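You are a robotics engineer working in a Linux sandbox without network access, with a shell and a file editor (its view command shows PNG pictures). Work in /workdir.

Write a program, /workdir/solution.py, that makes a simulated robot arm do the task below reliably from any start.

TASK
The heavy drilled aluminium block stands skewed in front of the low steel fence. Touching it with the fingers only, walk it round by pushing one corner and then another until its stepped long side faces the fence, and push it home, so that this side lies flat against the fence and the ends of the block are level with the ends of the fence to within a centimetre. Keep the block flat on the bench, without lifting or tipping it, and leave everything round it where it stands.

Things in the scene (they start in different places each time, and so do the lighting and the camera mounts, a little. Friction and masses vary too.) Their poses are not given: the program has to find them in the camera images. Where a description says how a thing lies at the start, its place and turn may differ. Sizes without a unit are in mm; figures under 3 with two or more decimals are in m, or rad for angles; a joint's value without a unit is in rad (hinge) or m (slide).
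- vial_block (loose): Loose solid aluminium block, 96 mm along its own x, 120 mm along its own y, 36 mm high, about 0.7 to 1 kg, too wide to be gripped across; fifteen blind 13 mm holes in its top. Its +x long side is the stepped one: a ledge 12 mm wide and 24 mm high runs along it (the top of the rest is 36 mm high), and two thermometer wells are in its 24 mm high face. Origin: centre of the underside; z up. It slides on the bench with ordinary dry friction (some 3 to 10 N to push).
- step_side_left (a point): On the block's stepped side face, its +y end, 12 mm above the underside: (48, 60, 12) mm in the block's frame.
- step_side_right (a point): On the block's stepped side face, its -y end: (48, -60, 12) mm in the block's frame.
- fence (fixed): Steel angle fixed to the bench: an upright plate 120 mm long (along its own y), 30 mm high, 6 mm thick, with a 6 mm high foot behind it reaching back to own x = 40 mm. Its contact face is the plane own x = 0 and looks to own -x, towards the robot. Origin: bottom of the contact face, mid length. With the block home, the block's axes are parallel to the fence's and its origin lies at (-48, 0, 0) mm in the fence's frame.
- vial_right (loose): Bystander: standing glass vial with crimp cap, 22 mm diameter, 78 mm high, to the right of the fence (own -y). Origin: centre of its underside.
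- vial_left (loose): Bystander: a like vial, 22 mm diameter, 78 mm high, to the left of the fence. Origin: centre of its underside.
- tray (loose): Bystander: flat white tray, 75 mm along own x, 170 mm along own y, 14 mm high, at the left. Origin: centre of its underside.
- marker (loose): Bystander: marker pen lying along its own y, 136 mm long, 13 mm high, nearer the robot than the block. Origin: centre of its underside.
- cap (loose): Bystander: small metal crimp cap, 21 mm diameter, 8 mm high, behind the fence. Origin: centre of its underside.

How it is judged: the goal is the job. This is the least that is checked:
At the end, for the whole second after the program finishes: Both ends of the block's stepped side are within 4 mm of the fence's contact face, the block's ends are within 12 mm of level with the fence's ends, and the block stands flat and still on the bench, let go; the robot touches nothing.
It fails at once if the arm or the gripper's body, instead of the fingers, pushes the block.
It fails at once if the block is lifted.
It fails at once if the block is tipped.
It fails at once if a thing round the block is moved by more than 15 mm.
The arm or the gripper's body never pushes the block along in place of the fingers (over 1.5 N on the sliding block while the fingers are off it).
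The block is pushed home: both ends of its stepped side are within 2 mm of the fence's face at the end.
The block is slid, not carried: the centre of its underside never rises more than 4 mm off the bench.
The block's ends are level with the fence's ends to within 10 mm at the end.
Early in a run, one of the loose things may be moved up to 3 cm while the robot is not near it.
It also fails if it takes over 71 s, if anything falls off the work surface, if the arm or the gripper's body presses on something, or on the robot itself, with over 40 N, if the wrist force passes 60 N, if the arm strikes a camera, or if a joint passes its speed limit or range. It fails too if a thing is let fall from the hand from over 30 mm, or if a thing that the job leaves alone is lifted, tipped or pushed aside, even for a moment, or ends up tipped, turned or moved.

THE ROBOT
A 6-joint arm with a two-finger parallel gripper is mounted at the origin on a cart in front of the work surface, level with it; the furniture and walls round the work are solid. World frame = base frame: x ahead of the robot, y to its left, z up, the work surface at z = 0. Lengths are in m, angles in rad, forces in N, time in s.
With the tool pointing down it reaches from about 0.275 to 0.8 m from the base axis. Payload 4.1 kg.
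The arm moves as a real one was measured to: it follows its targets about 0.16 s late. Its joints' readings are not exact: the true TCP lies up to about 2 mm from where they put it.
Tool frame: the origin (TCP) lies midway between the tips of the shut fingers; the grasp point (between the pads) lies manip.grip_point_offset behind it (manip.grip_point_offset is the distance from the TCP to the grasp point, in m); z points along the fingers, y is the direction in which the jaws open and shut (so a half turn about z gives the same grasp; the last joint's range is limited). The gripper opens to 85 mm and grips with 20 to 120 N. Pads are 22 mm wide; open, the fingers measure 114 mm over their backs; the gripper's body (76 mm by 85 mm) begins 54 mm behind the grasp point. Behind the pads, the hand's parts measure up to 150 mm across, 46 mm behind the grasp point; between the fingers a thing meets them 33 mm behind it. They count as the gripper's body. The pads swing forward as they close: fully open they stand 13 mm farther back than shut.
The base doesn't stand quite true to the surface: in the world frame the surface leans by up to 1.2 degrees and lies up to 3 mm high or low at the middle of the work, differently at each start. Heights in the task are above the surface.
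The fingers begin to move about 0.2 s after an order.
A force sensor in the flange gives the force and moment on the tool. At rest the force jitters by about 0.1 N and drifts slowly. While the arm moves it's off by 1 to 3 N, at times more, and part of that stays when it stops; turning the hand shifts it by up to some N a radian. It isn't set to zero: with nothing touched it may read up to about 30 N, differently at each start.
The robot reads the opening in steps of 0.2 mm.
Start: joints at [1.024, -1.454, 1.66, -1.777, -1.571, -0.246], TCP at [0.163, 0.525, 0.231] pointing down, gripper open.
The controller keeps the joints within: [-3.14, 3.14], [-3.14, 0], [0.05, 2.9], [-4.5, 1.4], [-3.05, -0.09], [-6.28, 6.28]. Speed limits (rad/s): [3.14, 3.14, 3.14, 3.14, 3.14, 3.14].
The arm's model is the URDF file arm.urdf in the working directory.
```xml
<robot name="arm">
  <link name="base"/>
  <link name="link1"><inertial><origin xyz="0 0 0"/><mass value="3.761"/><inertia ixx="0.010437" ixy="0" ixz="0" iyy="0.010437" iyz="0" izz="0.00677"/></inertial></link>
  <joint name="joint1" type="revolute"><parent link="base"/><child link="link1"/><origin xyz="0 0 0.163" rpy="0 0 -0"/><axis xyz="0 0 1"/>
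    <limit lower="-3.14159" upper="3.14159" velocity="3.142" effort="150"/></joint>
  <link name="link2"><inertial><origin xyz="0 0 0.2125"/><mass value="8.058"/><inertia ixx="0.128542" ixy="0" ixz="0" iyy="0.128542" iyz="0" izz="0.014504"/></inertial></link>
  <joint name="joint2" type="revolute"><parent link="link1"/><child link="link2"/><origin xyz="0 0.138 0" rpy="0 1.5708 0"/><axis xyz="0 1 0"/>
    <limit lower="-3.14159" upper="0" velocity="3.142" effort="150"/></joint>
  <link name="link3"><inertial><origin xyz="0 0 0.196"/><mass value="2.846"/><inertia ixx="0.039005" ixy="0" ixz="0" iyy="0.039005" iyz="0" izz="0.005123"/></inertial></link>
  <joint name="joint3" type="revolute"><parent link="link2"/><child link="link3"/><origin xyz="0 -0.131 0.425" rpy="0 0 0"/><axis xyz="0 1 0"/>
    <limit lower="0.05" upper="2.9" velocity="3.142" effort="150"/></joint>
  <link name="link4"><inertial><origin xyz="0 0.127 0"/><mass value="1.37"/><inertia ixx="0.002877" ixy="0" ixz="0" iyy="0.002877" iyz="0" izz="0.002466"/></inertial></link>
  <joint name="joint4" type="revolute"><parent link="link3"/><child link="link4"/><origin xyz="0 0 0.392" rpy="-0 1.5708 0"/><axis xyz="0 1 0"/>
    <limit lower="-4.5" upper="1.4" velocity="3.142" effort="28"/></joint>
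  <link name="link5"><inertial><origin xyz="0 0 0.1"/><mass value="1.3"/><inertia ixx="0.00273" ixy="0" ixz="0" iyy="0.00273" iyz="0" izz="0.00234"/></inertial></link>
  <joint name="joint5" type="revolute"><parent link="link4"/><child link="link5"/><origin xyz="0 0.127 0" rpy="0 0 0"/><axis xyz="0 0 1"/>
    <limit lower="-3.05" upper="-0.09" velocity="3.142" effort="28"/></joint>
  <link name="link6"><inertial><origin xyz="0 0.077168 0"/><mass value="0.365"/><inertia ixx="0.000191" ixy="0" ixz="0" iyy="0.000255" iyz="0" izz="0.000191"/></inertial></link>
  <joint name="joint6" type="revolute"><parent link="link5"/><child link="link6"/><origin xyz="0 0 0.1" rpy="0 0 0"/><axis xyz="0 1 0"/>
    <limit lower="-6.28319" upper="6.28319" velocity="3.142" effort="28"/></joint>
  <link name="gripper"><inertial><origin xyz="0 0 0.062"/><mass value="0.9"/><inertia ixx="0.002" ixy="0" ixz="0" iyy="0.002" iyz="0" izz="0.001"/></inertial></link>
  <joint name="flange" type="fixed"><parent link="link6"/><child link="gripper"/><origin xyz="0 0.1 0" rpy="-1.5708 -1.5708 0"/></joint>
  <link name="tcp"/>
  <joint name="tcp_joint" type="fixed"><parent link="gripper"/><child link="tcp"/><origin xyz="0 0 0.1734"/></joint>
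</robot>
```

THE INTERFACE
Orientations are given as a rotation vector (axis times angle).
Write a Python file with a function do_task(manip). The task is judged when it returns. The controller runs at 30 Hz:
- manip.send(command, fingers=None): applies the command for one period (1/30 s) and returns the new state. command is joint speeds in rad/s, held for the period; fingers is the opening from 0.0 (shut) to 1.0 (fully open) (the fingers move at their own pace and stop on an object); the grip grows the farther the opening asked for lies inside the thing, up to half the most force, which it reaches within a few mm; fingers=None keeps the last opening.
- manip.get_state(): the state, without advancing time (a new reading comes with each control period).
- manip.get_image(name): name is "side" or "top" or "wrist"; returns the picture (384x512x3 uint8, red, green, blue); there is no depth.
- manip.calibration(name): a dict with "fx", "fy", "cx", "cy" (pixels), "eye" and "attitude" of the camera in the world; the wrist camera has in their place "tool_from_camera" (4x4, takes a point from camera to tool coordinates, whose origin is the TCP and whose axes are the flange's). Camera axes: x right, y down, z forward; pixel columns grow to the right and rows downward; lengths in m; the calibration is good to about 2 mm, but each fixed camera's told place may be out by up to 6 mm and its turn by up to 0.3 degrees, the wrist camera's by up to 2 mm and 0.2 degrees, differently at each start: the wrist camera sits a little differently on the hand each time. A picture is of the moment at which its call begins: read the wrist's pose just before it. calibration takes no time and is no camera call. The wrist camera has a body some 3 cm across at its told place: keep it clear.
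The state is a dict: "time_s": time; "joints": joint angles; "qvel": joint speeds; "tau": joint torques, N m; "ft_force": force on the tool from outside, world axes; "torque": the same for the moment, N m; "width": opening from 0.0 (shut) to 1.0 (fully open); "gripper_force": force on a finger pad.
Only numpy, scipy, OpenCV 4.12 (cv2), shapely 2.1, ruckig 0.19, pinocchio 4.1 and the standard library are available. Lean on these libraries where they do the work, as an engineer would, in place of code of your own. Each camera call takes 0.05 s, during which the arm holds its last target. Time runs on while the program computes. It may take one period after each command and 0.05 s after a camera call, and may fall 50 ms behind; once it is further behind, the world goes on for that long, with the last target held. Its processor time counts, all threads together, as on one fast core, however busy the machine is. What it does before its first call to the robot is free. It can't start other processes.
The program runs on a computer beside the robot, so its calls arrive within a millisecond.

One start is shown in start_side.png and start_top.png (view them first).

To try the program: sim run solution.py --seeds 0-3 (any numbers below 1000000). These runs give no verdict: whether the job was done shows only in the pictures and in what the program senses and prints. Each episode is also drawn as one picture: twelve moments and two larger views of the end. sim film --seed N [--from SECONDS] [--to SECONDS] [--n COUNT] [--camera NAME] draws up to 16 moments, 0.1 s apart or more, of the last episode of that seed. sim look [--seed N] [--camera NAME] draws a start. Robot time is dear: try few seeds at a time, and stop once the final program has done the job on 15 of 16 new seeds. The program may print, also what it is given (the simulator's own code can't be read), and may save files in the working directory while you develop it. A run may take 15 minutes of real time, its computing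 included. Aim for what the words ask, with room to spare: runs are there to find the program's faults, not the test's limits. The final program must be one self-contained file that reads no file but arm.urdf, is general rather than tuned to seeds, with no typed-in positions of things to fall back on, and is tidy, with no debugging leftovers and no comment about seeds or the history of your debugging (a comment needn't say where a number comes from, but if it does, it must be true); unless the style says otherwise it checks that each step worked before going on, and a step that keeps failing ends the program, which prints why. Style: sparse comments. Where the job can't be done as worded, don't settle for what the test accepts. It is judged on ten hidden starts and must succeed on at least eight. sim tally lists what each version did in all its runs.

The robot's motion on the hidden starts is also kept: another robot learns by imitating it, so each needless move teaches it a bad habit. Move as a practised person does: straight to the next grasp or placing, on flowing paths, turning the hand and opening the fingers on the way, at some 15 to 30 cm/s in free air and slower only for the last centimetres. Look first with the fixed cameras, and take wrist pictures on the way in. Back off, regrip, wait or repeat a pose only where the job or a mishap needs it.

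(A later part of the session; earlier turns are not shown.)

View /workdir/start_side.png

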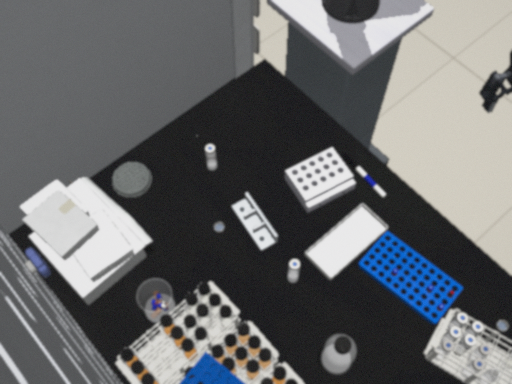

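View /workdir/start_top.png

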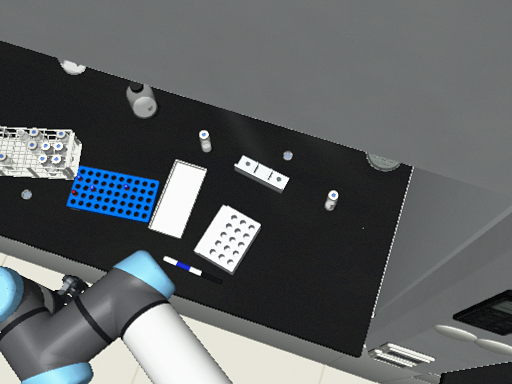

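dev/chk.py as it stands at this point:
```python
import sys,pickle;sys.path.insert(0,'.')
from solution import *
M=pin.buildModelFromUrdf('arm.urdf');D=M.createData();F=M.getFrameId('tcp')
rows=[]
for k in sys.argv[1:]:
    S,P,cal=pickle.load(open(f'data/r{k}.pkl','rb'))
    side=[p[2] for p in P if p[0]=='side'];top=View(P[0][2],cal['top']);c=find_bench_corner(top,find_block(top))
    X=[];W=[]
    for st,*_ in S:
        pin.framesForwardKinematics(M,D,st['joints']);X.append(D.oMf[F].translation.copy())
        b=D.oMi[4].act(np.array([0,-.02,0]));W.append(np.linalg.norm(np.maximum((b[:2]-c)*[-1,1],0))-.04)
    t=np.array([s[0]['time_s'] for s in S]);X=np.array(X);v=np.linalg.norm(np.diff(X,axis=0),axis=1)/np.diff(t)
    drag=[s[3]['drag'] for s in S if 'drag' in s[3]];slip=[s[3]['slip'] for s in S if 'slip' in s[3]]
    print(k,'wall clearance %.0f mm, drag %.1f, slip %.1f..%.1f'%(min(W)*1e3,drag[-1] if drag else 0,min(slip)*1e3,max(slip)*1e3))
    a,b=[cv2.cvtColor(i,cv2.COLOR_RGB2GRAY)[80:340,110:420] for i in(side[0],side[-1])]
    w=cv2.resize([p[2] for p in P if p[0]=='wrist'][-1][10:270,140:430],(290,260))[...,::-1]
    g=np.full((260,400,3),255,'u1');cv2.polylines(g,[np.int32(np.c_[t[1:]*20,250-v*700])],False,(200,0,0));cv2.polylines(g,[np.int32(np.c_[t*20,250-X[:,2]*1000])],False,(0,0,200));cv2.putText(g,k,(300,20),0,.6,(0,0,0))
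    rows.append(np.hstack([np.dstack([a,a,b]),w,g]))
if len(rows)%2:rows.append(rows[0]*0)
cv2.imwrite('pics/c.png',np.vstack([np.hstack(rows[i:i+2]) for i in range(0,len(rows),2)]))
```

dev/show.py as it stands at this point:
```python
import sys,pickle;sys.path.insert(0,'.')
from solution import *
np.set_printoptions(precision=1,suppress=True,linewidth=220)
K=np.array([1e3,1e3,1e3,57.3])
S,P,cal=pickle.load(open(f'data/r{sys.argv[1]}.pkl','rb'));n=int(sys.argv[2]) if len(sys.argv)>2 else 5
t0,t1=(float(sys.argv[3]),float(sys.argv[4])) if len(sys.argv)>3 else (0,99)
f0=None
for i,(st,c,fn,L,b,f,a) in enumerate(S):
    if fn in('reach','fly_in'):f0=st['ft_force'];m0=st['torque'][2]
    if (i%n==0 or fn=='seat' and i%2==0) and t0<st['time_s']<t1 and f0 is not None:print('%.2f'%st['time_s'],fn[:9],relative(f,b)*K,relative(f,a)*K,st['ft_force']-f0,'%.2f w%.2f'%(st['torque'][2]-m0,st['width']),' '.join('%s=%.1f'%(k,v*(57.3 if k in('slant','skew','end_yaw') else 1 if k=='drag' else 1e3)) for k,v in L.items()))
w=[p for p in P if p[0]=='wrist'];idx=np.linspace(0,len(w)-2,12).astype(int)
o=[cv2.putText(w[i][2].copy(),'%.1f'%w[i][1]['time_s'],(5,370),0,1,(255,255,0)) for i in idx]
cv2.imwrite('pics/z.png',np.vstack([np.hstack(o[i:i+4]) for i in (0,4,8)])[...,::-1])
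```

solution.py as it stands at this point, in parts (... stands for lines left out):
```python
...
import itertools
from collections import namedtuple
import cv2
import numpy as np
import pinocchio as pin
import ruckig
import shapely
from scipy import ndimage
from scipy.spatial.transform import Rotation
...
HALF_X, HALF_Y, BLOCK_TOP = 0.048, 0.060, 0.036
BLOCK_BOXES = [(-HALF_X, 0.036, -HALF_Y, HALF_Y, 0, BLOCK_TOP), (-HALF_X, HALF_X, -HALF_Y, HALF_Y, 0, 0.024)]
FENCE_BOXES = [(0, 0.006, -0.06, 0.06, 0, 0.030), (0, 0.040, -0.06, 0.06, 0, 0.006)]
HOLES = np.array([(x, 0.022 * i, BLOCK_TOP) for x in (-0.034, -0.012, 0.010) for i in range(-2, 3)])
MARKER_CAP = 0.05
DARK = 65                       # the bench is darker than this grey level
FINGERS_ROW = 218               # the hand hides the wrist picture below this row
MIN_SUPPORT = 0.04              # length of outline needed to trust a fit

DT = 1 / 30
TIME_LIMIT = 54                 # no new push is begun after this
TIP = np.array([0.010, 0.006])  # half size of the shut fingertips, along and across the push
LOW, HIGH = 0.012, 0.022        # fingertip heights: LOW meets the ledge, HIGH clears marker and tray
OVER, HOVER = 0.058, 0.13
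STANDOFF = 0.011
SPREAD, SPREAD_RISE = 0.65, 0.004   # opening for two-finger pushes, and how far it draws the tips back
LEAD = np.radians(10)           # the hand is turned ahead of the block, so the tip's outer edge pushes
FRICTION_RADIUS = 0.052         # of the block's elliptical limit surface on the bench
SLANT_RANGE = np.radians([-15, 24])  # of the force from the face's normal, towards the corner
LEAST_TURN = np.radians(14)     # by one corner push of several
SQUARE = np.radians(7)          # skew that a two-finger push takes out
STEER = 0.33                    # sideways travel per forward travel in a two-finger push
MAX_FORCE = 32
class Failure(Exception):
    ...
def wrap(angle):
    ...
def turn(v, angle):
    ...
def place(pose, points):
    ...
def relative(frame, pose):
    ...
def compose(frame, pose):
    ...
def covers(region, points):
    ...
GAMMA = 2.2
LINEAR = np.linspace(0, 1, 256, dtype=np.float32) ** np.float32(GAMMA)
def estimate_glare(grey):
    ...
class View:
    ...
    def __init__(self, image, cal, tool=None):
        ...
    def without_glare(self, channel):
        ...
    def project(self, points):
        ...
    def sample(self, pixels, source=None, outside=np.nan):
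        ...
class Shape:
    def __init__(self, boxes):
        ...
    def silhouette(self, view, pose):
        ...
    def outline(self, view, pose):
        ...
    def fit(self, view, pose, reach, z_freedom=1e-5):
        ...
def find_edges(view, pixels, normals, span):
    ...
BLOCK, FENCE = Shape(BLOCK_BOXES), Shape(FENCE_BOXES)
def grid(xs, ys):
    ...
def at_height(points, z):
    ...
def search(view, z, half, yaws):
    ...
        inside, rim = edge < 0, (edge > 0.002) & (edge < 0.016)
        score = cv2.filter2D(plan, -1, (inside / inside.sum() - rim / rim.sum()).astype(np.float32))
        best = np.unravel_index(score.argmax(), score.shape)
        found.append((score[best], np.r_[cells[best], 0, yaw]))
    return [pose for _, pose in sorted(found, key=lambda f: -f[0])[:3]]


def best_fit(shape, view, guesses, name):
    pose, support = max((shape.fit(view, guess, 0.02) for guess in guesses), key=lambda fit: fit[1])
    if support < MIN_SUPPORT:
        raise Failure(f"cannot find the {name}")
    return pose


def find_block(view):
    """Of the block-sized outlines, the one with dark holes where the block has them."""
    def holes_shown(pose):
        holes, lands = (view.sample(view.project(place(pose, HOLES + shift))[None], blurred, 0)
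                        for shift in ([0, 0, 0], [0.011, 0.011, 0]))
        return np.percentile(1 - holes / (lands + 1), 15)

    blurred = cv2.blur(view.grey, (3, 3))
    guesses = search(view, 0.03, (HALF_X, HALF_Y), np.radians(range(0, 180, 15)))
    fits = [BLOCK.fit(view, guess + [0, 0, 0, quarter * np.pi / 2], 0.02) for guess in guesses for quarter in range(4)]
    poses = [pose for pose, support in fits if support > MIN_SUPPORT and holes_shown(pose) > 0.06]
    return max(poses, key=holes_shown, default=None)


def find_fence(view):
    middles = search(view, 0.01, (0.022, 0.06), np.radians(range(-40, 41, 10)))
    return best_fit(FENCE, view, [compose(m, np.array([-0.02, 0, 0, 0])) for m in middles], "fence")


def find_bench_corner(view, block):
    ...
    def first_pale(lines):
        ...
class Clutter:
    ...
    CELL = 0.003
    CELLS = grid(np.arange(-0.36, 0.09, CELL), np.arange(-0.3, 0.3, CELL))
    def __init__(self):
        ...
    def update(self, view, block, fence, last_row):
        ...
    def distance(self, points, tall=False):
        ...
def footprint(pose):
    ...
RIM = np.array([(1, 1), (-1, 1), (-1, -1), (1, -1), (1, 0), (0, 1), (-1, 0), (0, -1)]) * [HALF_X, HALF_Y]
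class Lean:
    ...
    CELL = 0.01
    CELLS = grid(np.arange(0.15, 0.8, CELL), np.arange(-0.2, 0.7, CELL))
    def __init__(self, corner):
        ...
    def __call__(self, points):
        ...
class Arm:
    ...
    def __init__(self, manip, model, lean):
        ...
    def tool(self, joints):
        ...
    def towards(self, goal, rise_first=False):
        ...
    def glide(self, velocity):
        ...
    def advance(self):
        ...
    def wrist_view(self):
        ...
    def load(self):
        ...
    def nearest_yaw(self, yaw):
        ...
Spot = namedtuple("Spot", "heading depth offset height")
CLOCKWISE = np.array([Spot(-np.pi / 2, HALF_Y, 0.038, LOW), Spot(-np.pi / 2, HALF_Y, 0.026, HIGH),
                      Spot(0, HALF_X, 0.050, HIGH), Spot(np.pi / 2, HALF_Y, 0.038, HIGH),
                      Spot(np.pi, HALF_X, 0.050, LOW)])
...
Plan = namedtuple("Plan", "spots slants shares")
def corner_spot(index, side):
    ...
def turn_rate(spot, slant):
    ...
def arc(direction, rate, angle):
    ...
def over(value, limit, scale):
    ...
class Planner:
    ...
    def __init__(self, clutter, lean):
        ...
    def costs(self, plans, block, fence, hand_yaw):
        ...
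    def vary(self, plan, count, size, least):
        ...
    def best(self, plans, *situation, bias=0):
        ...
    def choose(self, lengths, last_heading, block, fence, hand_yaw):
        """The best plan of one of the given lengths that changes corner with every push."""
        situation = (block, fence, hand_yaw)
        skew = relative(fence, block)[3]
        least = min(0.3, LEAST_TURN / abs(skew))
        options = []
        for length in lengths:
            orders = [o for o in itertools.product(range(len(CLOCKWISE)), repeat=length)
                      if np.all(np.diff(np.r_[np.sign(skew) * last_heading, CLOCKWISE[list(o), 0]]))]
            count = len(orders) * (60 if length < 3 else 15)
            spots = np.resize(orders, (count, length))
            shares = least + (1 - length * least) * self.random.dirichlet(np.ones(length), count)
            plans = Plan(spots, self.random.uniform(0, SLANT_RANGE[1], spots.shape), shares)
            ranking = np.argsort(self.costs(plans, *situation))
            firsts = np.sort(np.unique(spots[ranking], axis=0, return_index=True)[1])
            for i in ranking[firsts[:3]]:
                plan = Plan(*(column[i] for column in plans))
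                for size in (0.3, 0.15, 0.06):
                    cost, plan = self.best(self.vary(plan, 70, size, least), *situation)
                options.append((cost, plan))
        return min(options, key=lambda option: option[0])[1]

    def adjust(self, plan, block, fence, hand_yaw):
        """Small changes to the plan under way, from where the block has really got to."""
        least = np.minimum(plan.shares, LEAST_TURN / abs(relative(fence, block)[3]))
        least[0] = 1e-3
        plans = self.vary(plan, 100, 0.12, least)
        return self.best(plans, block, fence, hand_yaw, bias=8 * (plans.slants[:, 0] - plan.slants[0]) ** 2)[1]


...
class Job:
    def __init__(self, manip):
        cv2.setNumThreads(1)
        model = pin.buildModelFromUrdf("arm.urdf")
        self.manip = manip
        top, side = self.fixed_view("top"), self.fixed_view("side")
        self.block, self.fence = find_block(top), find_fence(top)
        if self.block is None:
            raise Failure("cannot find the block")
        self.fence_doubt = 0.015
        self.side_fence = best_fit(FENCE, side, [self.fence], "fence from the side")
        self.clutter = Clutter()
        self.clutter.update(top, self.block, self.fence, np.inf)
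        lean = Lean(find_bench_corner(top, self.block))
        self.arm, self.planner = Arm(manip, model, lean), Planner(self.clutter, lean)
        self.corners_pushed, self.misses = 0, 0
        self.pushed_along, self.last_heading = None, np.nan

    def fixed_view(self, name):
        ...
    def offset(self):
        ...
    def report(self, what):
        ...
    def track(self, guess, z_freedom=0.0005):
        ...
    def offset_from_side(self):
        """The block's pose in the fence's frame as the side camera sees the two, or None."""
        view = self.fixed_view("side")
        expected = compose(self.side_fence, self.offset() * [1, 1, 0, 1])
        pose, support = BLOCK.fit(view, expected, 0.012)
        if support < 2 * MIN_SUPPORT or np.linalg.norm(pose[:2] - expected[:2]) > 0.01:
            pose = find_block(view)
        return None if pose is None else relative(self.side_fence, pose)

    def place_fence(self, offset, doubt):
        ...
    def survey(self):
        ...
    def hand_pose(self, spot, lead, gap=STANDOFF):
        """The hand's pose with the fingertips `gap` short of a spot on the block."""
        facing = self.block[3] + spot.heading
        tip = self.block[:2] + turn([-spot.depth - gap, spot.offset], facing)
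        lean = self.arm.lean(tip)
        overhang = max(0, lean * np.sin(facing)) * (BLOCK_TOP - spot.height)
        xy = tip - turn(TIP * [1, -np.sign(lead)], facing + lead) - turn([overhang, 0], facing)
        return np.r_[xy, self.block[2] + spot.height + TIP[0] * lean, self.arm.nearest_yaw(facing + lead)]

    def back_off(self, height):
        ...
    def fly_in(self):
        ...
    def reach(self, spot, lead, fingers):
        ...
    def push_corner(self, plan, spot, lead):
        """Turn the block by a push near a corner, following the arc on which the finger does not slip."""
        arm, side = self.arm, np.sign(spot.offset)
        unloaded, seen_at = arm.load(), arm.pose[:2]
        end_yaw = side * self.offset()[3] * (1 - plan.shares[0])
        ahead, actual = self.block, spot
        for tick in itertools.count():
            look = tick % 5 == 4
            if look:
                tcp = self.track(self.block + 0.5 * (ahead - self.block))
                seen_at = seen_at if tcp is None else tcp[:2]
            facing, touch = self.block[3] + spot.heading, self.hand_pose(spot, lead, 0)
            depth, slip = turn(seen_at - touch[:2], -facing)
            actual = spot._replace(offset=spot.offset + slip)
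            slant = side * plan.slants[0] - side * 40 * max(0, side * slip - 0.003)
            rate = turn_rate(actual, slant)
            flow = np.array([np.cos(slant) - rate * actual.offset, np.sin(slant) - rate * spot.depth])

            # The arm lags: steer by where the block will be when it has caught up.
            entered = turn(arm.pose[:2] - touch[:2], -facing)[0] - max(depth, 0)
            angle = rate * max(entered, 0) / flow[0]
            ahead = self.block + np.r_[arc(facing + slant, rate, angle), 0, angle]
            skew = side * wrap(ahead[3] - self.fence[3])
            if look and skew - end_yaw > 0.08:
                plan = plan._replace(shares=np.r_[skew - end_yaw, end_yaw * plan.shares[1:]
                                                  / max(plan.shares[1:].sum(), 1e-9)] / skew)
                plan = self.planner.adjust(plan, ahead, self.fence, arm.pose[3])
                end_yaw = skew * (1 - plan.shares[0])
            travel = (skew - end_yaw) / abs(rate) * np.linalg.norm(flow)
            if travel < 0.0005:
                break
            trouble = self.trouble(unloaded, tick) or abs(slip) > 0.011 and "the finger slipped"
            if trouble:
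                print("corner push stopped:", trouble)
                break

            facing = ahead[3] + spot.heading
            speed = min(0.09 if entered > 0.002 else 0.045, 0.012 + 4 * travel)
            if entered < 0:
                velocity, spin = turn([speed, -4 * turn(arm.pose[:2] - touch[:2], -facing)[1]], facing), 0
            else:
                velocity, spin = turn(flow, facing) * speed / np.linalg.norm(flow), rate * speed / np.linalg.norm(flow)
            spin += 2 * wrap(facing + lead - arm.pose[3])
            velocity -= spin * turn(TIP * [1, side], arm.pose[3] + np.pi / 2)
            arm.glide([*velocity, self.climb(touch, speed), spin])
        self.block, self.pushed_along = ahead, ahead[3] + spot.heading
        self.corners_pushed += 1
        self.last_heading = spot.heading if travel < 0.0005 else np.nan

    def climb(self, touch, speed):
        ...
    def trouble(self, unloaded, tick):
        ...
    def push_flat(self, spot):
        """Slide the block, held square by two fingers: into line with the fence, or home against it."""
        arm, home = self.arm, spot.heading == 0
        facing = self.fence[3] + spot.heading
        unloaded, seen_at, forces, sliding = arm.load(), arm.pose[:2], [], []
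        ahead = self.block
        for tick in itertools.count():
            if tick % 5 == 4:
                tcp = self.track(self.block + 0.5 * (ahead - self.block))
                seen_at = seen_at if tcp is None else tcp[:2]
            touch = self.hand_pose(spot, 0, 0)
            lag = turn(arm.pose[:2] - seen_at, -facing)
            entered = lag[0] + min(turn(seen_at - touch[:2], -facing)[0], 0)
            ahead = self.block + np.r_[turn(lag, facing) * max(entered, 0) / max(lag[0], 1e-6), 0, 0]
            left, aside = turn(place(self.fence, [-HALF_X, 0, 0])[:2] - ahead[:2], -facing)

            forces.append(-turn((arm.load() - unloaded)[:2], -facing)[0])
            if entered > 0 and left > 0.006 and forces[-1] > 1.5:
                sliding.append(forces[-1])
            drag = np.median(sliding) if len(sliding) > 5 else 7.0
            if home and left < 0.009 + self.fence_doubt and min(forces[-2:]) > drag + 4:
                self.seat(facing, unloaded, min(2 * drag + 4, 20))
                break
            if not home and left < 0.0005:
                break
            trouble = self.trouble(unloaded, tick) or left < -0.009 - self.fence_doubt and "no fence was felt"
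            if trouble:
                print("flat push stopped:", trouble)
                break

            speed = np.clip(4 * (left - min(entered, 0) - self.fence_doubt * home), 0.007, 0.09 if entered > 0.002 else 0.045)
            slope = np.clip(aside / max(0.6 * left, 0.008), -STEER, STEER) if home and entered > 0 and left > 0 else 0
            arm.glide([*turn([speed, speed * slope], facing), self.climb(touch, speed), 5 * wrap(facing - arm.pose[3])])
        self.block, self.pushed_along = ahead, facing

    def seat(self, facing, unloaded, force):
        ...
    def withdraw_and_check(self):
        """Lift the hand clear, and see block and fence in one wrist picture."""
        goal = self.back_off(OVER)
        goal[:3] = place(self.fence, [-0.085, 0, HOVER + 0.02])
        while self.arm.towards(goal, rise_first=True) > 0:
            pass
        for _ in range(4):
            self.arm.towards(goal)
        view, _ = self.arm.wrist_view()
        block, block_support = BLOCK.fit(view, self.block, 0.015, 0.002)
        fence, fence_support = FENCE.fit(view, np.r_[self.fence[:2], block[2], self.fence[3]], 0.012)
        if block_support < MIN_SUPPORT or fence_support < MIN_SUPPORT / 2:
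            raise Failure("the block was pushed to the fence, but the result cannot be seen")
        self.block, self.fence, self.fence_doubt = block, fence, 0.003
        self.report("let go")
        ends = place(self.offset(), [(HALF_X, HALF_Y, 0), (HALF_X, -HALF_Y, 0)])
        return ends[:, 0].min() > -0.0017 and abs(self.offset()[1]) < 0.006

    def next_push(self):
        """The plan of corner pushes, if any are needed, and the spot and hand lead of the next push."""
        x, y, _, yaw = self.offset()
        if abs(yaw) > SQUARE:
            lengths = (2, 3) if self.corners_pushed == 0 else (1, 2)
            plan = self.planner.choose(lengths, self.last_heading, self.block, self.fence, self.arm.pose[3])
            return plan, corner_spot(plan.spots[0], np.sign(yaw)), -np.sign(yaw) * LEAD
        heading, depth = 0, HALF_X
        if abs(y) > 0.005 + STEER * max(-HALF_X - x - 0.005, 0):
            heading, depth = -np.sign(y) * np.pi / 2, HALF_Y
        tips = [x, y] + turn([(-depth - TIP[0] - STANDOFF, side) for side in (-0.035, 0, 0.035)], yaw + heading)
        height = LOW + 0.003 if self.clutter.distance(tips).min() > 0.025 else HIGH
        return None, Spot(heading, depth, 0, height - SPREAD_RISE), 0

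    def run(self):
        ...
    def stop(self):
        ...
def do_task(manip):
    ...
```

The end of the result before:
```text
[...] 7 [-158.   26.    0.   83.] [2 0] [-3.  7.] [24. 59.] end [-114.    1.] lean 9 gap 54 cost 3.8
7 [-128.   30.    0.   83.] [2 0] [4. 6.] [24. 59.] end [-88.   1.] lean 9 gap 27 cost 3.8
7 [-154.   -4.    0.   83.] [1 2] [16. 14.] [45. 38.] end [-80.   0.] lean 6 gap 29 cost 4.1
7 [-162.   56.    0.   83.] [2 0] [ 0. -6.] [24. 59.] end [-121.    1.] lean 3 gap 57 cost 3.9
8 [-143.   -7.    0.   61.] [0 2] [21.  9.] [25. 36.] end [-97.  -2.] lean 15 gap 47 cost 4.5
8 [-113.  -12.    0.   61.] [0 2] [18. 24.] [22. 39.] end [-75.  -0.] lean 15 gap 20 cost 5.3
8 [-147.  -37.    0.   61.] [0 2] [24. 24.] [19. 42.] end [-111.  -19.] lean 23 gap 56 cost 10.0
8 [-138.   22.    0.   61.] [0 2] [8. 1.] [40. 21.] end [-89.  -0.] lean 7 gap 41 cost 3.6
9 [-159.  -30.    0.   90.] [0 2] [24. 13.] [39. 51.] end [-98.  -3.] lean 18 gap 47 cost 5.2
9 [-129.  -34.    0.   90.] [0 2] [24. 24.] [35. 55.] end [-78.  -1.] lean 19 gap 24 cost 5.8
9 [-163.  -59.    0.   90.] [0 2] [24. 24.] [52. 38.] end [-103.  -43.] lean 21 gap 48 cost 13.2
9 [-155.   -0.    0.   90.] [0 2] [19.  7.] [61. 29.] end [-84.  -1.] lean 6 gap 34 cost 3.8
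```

```bash
cd /workdir; cat > dev/inj.py <<'E'

_init,_fly,_pc=Job.__init__,Job.fly_in,Job.push_corner
def init(s,m):
    _init(s,m);s.k=int(abs(m.calibration('top')['eye'][0]*1e7))%100000;s.n=0
    if s.k==49799: s.block=s.block+[-.021,.021,0,.15];print('INJECT stale block before survey')
def fly(s):
    _fly(s);s.n+=1
    if s.k==91005 and s.n==1: s.block=s.block+[.02,.022,0,0];print('INJECT stale block after survey')
def pc(s,plan,spot,lead):
    if s.k==4381 and s.corners_pushed==1:
        print('INJECT overshoot');f=s.fence;s.fence=f-[0,0,0,.35];s.planner.adjust=lambda p,*a:p;_pc(s,plan,spot,lead);s.fence=f;del s.planner.adjust
    else:_pc(s,plan,spot,lead)
_pf=Job.push_flat
def pf(s,spot):
    if s.k==62827 and s.n<5: s.n=5;s.fence=compose(s.fence,np.array([0,.018,0,.03]));print('INJECT wrong fence')
    _pf(s,spot)
Job.__init__,Job.fly_in,Job.push_corner,Job.push_flat=init,fly,pc,pf
E
cat solution.py dev/inj.py dev/tail.py > dev/inj_run.py; sim run dev/inj_run.py --seeds 3,4,5,6,9 | tee dev/out.txt; python3 dev/chk.py $(grep -oP 'log \K\d+' dev/out.txt)
```

View /workdir/pics/c.png

```text
seed 3: ran (25.24 s, 0.24 s of it while the program computed)
  peaks (forces smoothed over 0.04 s; joint_speed as a share of its limit): {'wrist_N': 26.97, 'joint_speed': 0.85}
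  printed:
    0.2 s, start: block 115.0 mm short of home, -4.9 mm aside, skewed 50.8 deg
    1.7 s, seen from the wrist: block 112.9 mm short of home, -3.6 mm aside, skewed 50.6 deg
    INJECT stale block after survey
    3.4 s, seen from the wrist: block 112.1 mm short of home, -2.8 mm aside, skewed -129.4 deg
    5.5 s, corner push: block 117.4 mm short of home, -7.0 mm aside, skewed -129.4 deg
    10.5 s, corner push: block 175.0 mm short of home, 6.6 mm aside, skewed -37.5 deg
    13.1 s, two-finger push: block 149.4 mm short of home, -4.4 mm aside, skewed -1.5 deg
    19.2 s, let go: block 3.7 mm short of home, 0.1 mm aside, skewed 6.4 deg
    20.4 s, two-finger push: block 2.9 mm short of home, 0.3 mm aside, skewed 5.5 deg
    23.5 s, let go: block -3.1 mm short of home, -4.8 mm aside, skewed 0.2 deg
    done: the block is home
    log 91005
seed 4: ran (21.22 s, 0.22 s of it while the program computed)
  peaks (forces smoothed over 0.04 s; joint_speed as a share of its limit): {'wrist_N': 26.26, 'joint_speed': 0.81}
  printed:
    0.3 s, start: block 99.5 mm short of home, -8.0 mm aside, skewed 51.1 deg
    1.8 s, seen from the wrist: block 102.0 mm short of home, -9.4 mm aside, skewed 51.2 deg
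    3.4 s, corner push: block 100.8 mm short of home, -9.1 mm aside, skewed 51.1 deg
    6.2 s, corner push: block 95.7 mm short of home, -15.9 mm aside, skewed 42.4 deg
    INJECT overshoot
    10.6 s, corner push: block 55.2 mm short of home, -8.0 mm aside, skewed -20.4 deg
    13.4 s, corner push: block 51.9 mm short of home, 3.8 mm aside, skewed -14.2 deg
    15.3 s, two-finger push: block 41.8 mm short of home, 4.7 mm aside, skewed 0.3 deg
    19.5 s, let go: block -0.5 mm short of home, 1.1 mm aside, skewed -0.0 deg
    done: the block is home
    log 4381
seed 5: ran (16.17 s, 0.17 s of it while the program computed)
  peaks (forces smoothed over 0.04 s; joint_speed as a share of its limit): {'wrist_N': 22.38, 'joint_speed': 0.83}
  printed:
    0.3 s, start: block 114.3 mm short of home, -9.3 mm aside, skewed 45.5 deg
    1.5 s, seen from the wrist: block 114.3 mm short of home, -8.4 mm aside, skewed 45.8 deg
    2.6 s, corner push: block 114.4 mm short of home, -8.9 mm aside, skewed 45.8 deg
    6.0 s, corner push: block 91.9 mm short of home, 1.0 mm aside, skewed 16.5 deg
    9.1 s, two-finger push: block 96.5 mm short of home, 17.0 mm aside, skewed -1.6 deg
    14.4 s, let go: block 0.1 mm short of home, -0.8 mm aside, skewed 0.3 deg
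    done: the block is home
    log 3527
seed 6: ran (15.4 s, 0.27 s of it while the program computed)
  peaks (forces smoothed over 0.04 s; joint_speed as a share of its limit): {'wrist_N': 21.23, 'joint_speed': 0.78}
  printed:
    0.3 s, start: block 91.7 mm short of home, 9.9 mm aside, skewed 58.8 deg
    1.7 s, seen from the wrist: block 93.1 mm short of home, 9.2 mm aside, skewed 59.6 deg
    2.9 s, corner push: block 92.9 mm short of home, 9.8 mm aside, skewed 59.6 deg
    6.2 s, corner push: block 75.2 mm short of home, -9.2 mm aside, skewed 33.4 deg
    8.6 s, two-finger push: block 51.3 mm short of home, -1.9 mm aside, skewed -0.8 deg
    INJECT wrong fence
    giving up: the block was pushed to the fence, but the result cannot be seen
    log 62827
seed 9: ran (16.11 s, 0.26 s of it while the program computed)
  peaks (forces smoothed over 0.04 s; joint_speed as a share of its limit): {'wrist_N': 38.32, 'joint_speed': 0.74}
  printed:
    INJECT stale block before survey
    0.3 s, start: block 128.8 mm short of home, -5.8 mm aside, skewed 98.6 deg
    1.8 s, seen from the wrist: block 112.1 mm short of home, -32.3 mm aside, skewed 90.5 deg
    3.0 s, corner push: block 112.8 mm short of home, -32.3 mm aside, skewed 90.6 deg
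    6.6 s, corner push: block 89.0 mm short of home, -32.7 mm aside, skewed 54.8 deg
    9.6 s, two-finger push: block 64.4 mm short of home, -10.7 mm aside, skewed -0.9 deg
    14.4 s, let go: block -0.5 mm short of home, 1.6 mm aside, skewed -0.4 deg
    done: the block is home
    log 49799
seed 3 drawn, picture: /workdir/pics/film_27_3.png
seed 4 drawn, picture: /workdir/pics/film_27_4.png
seed 5 drawn, picture: /workdir/pics/film_27_5.png
seed 6 drawn, picture: /workdir/pics/film_27_6.png
seed 9 drawn, picture: /workdir/pics/film_27_9.png
5 run
91005 wall clearance 34 mm, drag 7.0, slip -2.5..0.4
4381 wall clearance 28 mm, drag 2.3, slip -1.2..0.3
3527 wall clearance 29 mm, drag 2.0, slip -0.9..0.6
62827 wall clearance 33 mm, drag 2.2, slip -0.6..0.9
49799 wall clearance 26 mm, drag 7.0, slip -0.5..2.6
```

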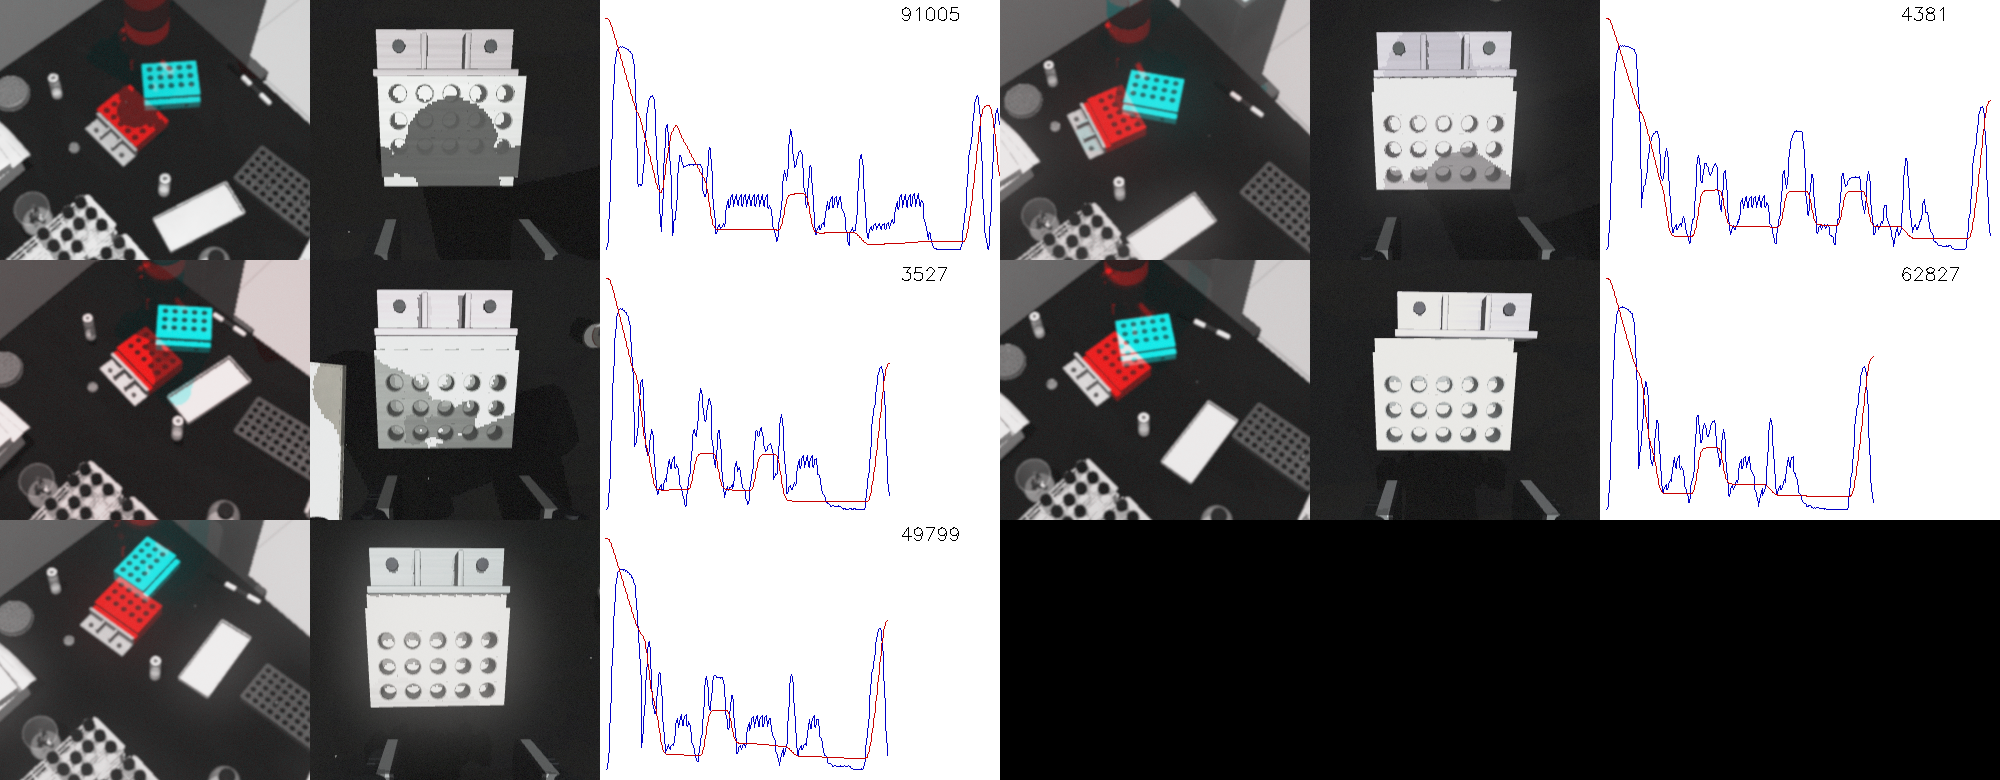

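```bash
cd /workdir; python3 dev/show.py 49799 3 9.5 13 | cut -c1-200; python3 - <<'E'
import sys,pickle,glob;sys.path.insert(0,'.')
from solution import *
np.set_printoptions(precision=2,suppress=True)
def hs(view,pose):
    bl=cv2.blur(view.grey,(3,3))
    h,l=(view.sample(view.project(place(pose,HOLES+s))[None],bl,0) for s in([0,0,0],[.011,.011,0]))
    return np.percentile(1-h/(l+1),15)
def rip(view,pose):
    bl=cv2.blur(view.grey,(2,2))
    h,a,b=(view.sample(view.project(place(pose,HOLES[:5]+s))[None],bl,0) for s in([0,0,0],[0,.011,0],[0,-.011,0]))
    return np.median(1-2*h/(a+b+1))
for f in sorted(glob.glob('data/r*.pkl')):
    S,P,cal=pickle.load(open(f,'rb'));o=[]
    T=View(P[0][2],cal['top']);b=find_block(T);V=View(P[1][2],cal['side']);b2=BLOCK.fit(V,b,.02)[0]
    for v,p in((T,b),(V,b2)): o+=[hs(v,p),hs(v,p+[0,0,0,np.pi]),rip(v,p),rip(v,p+[0,0,0,np.pi])]
    print(f,np.array(o))
E
```

```text
9.59 reach [-112.4  -10.7    0.    -0.9] [-181.1   -6.    14.4   -2.3] [0. 0. 0.] 0.00 w0.65 
9.69 push_flat [-112.4  -10.7    0.    -0.9] [-181.5   -9.4   12.7   -0.8] [ 1.1 -1.2 -0.4] 0.01 w0.65 left=64.4 aside=10.7 entered=-10.8 drag=7.0
9.84 push_flat [-112.5  -11.     0.3   -0.9] [-178.    -9.5   12.6   -0.4] [ 0.9 -0.7  0.4] -0.00 w0.65 left=64.5 aside=11.0 entered=-8.5 drag=7.0
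9.94 push_flat [-112.5  -11.     0.3   -0.9] [-173.5   -9.5   12.6   -0.2] [ 0.4 -0.3 -0.1] -0.01 w0.65 left=64.5 aside=11.0 entered=-4.1 drag=7.0
10.09 push_flat [-112.4  -10.9    0.3   -0.9] [-169.    -9.4   12.6   -0.1] [ 0.1 -0.7  0. ] 0.00 w0.65 left=64.0 aside=10.9 entered=0.4 drag=7.0
10.19 push_flat [-112.4  -10.9    0.3   -0.9] [-164.1   -7.8   12.6   -0.1] [-4.3 -1.8  2. ] -0.35 w0.65 left=59.5 aside=10.7 entered=4.9 drag=7.0
10.34 push_flat [-112.4  -10.9    0.2   -0.8] [-156.    -5.2   12.6   -0. ] [-1.2 -1.6  0.7] -0.10 w0.65 left=52.6 aside=7.5 entered=11.8 drag=7.0
10.49 push_flat [-103.5   -8.4   -0.    -0.3] [-147.    -3.3   12.6   -0. ] [-0.3 -0.5  0.1] -0.04 w0.65 left=43.8 aside=5.4 entered=11.7 drag=7.0
10.59 push_flat [-103.5   -8.4   -0.    -0.3] [-137.9   -1.6   12.5   -0. ] [-1.7 -1.4  0.9] -0.07 w0.65 left=34.8 aside=3.6 entered=20.7 drag=7.0
10.74 push_flat [-89.5  -5.4  -0.3  -0.2] [-128.9   -0.1   12.3   -0. ] [-0.4 -1.3  0.6] -0.05 w0.65 left=25.9 aside=2.5 entered=15.6 drag=7.0
10.84 push_flat [-89.5  -5.4  -0.3  -0.2] [-121.1    1.    12.1   -0. ] [-0.7 -1.1  0.9] -0.05 w0.65 left=17.3 aside=1.2 entered=24.2 drag=7.0
10.99 push_flat [-74.6  -3.   -0.6  -0.2] [-116.3    1.5   11.8   -0. ] [-0.4 -0.6  0.6] -0.05 w0.65 left=11.5 aside=0.9 entered=15.0 drag=7.0
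11.14 push_flat [-62.2  -1.5  -0.7  -0.2] [-113.5    1.8   11.6   -0. ] [-1.2 -0.6  1.2] -0.02 w0.65 left=8.3 aside=0.8 entered=5.9 drag=7.0
11.24 push_flat [-62.2  -1.5  -0.7  -0.2] [-111.9    1.9   11.4   -0. ] [-0.6 -1.4  1.4] -0.04 w0.65 left=6.3 aside=0.6 entered=7.9 drag=7.0
11.39 push_flat [-56.1  -0.8  -0.8  -0.2] [-110.8    2.    11.2   -0. ] [-0.6 -1.5  1.6] -0.04 w0.65 left=5.1 aside=0.6 entered=3.0 drag=7.0
11.49 push_flat [-56.1  -0.8  -0.8  -0.2] [-110.1    2.    11.1   -0. ] [-1.3 -1.1  2.1] -0.03 w0.65 left=4.3 aside=0.5 entered=3.8 drag=7.0
11.64 push_flat [-53.4  -0.7  -0.8  -0.2] [-109.4    2.1   11.    -0. ] [-1.4 -1.1  1.6] -0.04 w0.65 left=3.6 aside=0.5 entered=1.8 drag=7.0
11.79 push_flat [-52.   -0.6  -0.9  -0.2] [-108.7    2.1   10.9   -0. ] [-1.4 -0.8  1.4] -0.04 w0.65 left=2.9 aside=0.5 entered=1.1 drag=7.0
11.89 push_flat [-52.   -0.6  -0.9  -0.2] [-108.     2.2   10.9   -0. ] [-1.3 -1.3  1.7] -0.03 w0.65 left=2.2 aside=0.5 entered=1.8 drag=7.0
12.04 push_flat [-50.8  -0.5  -0.9  -0.2] [-107.3    2.2   10.8   -0. ] [-1.2 -1.8  1.4] -0.03 w0.65 left=1.5 aside=0.4 entered=1.3 drag=7.0
12.14 push_flat [-50.8  -0.5  -0.9  -0.2] [-106.6    2.2   10.8   -0. ] [-1.  -1.2  1.8] -0.04 w0.65 left=0.8 aside=0.4 entered=2.0 drag=7.0
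12.29 push_flat [-49.6  -0.5  -0.9  -0.2] [-105.9    2.3   10.8   -0. ] [-1.  -0.9  1.6] -0.04 w0.65 left=0.1 aside=0.4 entered=1.5 drag=7.0
12.44 push_flat [-48.5  -0.4  -1.   -0.2] [-105.2    2.3   10.7   -0. ] [-0.9 -1.1  1.8] -0.03 w0.65 left=-0.6 aside=0.4 entered=1.1 drag=7.0
12.54 push_flat [-48.5  -0.4  -1.   -0.2] [-104.5    2.3   10.7   -0. ] [-4.9 -1.9  5.6] -0.09 w0.65 left=-1.3 aside=0.4 entered=1.8 drag=7.0
12.69 push_flat [-47.6  -0.4  -1.   -0.2] [-103.8    2.3   10.7   -0. ] [-17.   -4.9  16.5] -0.32 w0.65 left=-1.9 aside=0.4 entered=1.5 drag=7.0
12.76 seat [-47.6  -0.4  -1.   -0.2] [-103.6    2.3   10.7   -0. ] [-22.6  -6.2  20.6] -0.41 w0.65 
12.79 seat [-47.6  -0.4  -1.   -0.2] [-103.6    2.4   10.7   -0.1] [-25.   -6.7  22.4] -0.43 w0.65 
12.82 seat [-47.6  -0.4  -1.   -0.2] [-103.6    2.4   10.7   -0.1] [-26.8  -7.1  24.3] -0.45 w0.65 
12.89 seat [-47.6  -0.4  -1.   -0.2] [-103.7    2.6   10.7   -0.2] [-28.   -8.3  25.4] -0.37 w0.65 
12.96 seat [-47.6  -0.4  -1.   -0.2] [-103.8    2.6   10.7   -0.3] [-27.   -9.1  24.3] -0.18 w0.65 
12.99 seat [-47.6  -0.4  -1.   -0.2] [-103.9    2.7   10.7   -0.3] [-26.7  -9.9  23.5] -0.08 w0.65 
data/r26736.pkl [0.43 0.   0.59 0.   0.47 0.1  0.46 0.  ]
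data/r2791.pkl [ 0.25  0.02  0.36 -0.01  0.35  0.06  0.34  0.  ]
data/r3527.pkl [ 0.26  0.    0.4   0.    0.46  0.1   0.38 -0.02]
data/r39254.pkl [0.42 0.01 0.47 0.   0.31 0.09 0.32 0.  ]
data/r4381.pkl [0.4  0.   0.51 0.   0.42 0.08 0.42 0.  ]
data/r44357.pkl [0.45 0.02 0.51 0.   0.36 0.08 0.38 0.  ]
data/r49470.pkl [0.56 0.01 0.6  0.   0.3  0.11 0.23 0.  ]
data/r49799.pkl [0.46 0.02 0.55 0.01 0.38 0.06 0.36 0.  ]
data/r62827.pkl [0.41 0.   0.5  0.   0.4  0.08 0.41 0.  ]
data/r77558.pkl [0.27 0.   0.43 0.   0.35 0.07 0.36 0.  ]
data/r8974.pkl [ 0.45 -0.    0.49  0.    0.19  0.03  0.14 -0.  ]
data/r91005.pkl [ 0.37  0.    0.5   0.    0.45  0.12  0.45 -0.01]
```

```bash
cd /workdir; python3 - <<'E'
exec(open('dev/ed.py').read())
span("def best_fit","def find_block",'''def best_fit(shape, view, guesses, support=MIN_SUPPORT):
    pose, found = max((shape.fit(view, guess, 0.02) for guess in guesses), key=lambda fit: fit[1])
    return pose if found >= support else None


def required(pose, name):
    if pose is None:
        raise Failure(f"cannot find the {name}")
    return pose


''')
rep("holes_shown(pose) > 0.06","holes_shown(pose) > 0.1")
rep('''for m in middles], "fence")''','''for m in middles])''')
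span("        self.block, self.fence = find_block","        self.clutter = ",'''        self.block = required(find_block(top), "block")
        self.fence, self.fence_doubt = required(find_fence(top), "fence"), 0.015
        self.side_fence = required(best_fit(FENCE, side, [self.fence]), "fence from the side")
''')
rep('''            pose = find_block(view)
''','''            shifts = grid(*[(-0.025, 0, 0.025)] * 2).reshape(-1, 2)
            pose = best_fit(BLOCK, view, [expected + [*shift, 0, 0] for shift in shifts], 3 * MIN_SUPPORT)
''')
rep('''        fence, fence_support = FENCE.fit(view, np.r_[self.fence[:2], block[2], self.fence[3]], 0.012)
        if block_support < MIN_SUPPORT or fence_support < MIN_SUPPORT / 2:
''','''        expected = np.r_[self.fence[:2], block[2], self.fence[3]]
        fence = best_fit(FENCE, view, [expected + [0, y, 0, 0] for y in (0, -0.015, 0.015)])
        if support < MIN_SUPPORT or fence is None:
''')
rep("block, block_support =","block, support =")
rep('''            if entered > 0 and left > 0.006 and forces[-1] > 1.5:
''','''            if depth > -0.001 and left > 0.003 + self.fence_doubt:
''')
rep('''            entered = lag[0] + min(turn(seen_at - touch[:2], -facing)[0], 0)
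''','''            depth = turn(seen_at - touch[:2], -facing)[0]
            entered = lag[0] + min(depth, 0)
''')
rep("if depth > -0.001 and","if depth > -0.003 and")
rep("else 7.0\n","else 5.0\n")
rep("min(forces[-2:]) > drag + 4:","np.mean(forces[-2:]) > drag + 4:")
rep("min(2 * drag + 4, 20)","np.clip(2 * drag + 4, 10, 22)")
rep("home), 0.007,","home), 0.0065,")
rep('''        heading, depth = 0, HALF_X
        if abs(y)''','''        if abs(y)''')
span("            heading, depth = -np.sign(y)","    def run",'''            return None, Spot(-np.sign(y) * np.pi / 2, HALF_Y, -np.sign(y) * 0.005, HIGH - SPREAD_RISE), 0
        return None, Spot(0, HALF_X, 0, HIGH - SPREAD_RISE), 0

''')
rep("LOW, HIGH = 0.012,","LOW, HIGH = 0.013,")
rep("spot.height + TIP[0] * lean,","spot.height + TIP[0] * lean * (spot.height >= HIGH),")
# keep each corner push a real one, and stay with the corner already flown to
rep("def adjust(self, plan, block,","def adjust(self, plan, turned, block,")
rep('''        least = np.minimum(plan.shares, LEAST_TURN / abs(relative(fence, block)[3]))
        least[0] = 1e-3
''','''        least = np.full(len(plan.spots), LEAST_TURN)
        least[0] = max(LEAST_TURN - turned, 1e-3)
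        least = np.minimum(plan.shares, least / abs(relative(fence, block)[3]))
''')
rep("self.planner.adjust(plan, ahead,","self.planner.adjust(plan, first_skew - skew, ahead,")
rep("        end_yaw = side * self.offset()[3] * (1 - plan.shares[0])\n","        first_skew = side * self.offset()[3]\n        end_yaw = first_skew * (1 - plan.shares[0])\n")
rep('''                options.append((cost, plan))''','''                heading = block[3] + corner_spot(plan.spots[0], np.sign(skew)).heading
                options.append((cost - 0.6 * (abs(wrap(heading - hand_yaw)) < 0.6), plan))''')
rep('''that changes corner with every push."""''','''that changes corner with every push.

        A first corner that the hand already faces is favoured.
        """''')
save()
E
cat solution.py dev/inj.py dev/tail.py > dev/inj_run.py; sim run dev/inj_run.py --seeds 3,6,9 | tee dev/out.txt; python3 dev/chk.py $(grep -oP 'log \K\d+' dev/out.txt)
```

View /workdir/pics/c.png

```text
seed 3: ran (17.71 s, 0.36 s of it while the program computed)
  peaks (forces smoothed over 0.04 s; joint_speed as a share of its limit): {'wrist_N': 24.24, 'joint_speed': 0.77}
  printed:
    0.3 s, start: block 115.0 mm short of home, -4.9 mm aside, skewed 50.8 deg
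    1.8 s, seen from the wrist: block 112.9 mm short of home, -3.6 mm aside, skewed 50.7 deg
    INJECT stale block after survey
    3.0 s, seen from the wrist: block 112.7 mm short of home, -3.4 mm aside, skewed 50.7 deg
    4.3 s, corner push: block 112.9 mm short of home, -3.5 mm aside, skewed 50.7 deg
    7.9 s, corner push: block 88.2 mm short of home, 12.3 mm aside, skewed 13.4 deg
    11.1 s, two-finger push: block 88.9 mm short of home, -0.3 mm aside, skewed -0.2 deg
    16.0 s, let go: block 0.8 mm short of home, -0.0 mm aside, skewed 0.0 deg
    done: the block is home
    log 91005
seed 6: ran (25.6 s, 0.35 s of it while the program computed)
  peaks (forces smoothed over 0.04 s; joint_speed as a share of its limit): {'wrist_N': 26.41, 'joint_speed': 0.78}
  printed:
    0.4 s, start: block 91.7 mm short of home, 9.9 mm aside, skewed 58.8 deg
    2.0 s, seen from the wrist: block 93.0 mm short of home, 9.2 mm aside, skewed 59.5 deg
    3.2 s, corner push: block 93.1 mm short of home, 8.9 mm aside, skewed 59.4 deg
    6.7 s, corner push: block 73.1 mm short of home, 27.8 mm aside, skewed 24.1 deg
    10.1 s, two-finger push: block 69.6 mm short of home, 3.4 mm aside, skewed -1.2 deg
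    INJECT wrong fence
    15.4 s, let go: block 0.3 mm short of home, 18.0 mm aside, skewed 0.7 deg
    16.9 s, two-finger push: block -1.5 mm short of home, 18.9 mm aside, skewed 0.7 deg
    20.2 s, two-finger push: block 0.7 mm short of home, 0.2 mm aside, skewed 0.1 deg
    23.9 s, let go: block -0.3 mm short of home, 0.2 mm aside, skewed -0.0 deg
    done: the block is home
    log 62827
seed 9: ran (15.69 s, 0.23 s of it while the program computed)
  peaks (forces smoothed over 0.04 s; joint_speed as a share of its limit): {'wrist_N': 21.85, 'joint_speed': 0.74}
  printed:
    INJECT stale block before survey
    0.3 s, start: block 128.8 mm short of home, -5.8 mm aside, skewed 98.6 deg
    1.8 s, seen from the wrist: block 112.1 mm short of home, -32.3 mm aside, skewed 90.5 deg
    3.0 s, corner push: block 112.8 mm short of home, -32.2 mm aside, skewed 90.7 deg
    6.6 s, corner push: block 88.9 mm short of home, -32.8 mm aside, skewed 54.8 deg
    9.6 s, two-finger push: block 64.8 mm short of home, -11.1 mm aside, skewed -0.8 deg
    14.0 s, let go: block -0.4 mm short of home, 1.3 mm aside, skewed -0.1 deg
    done: the block is home
    log 49799
seed 3 drawn, picture: /workdir/pics/film_30_3.png
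seed 6 drawn, picture: /workdir/pics/film_30_6.png
seed 9 drawn, picture: /workdir/pics/film_30_9.png
3 run
91005 wall clearance 51 mm, drag 2.1, slip -0.7..0.2
62827 wall clearance 29 mm, drag 5.0, slip -0.9..0.4
49799 wall clearance 26 mm, drag 0.7, slip -0.6..2.5
```

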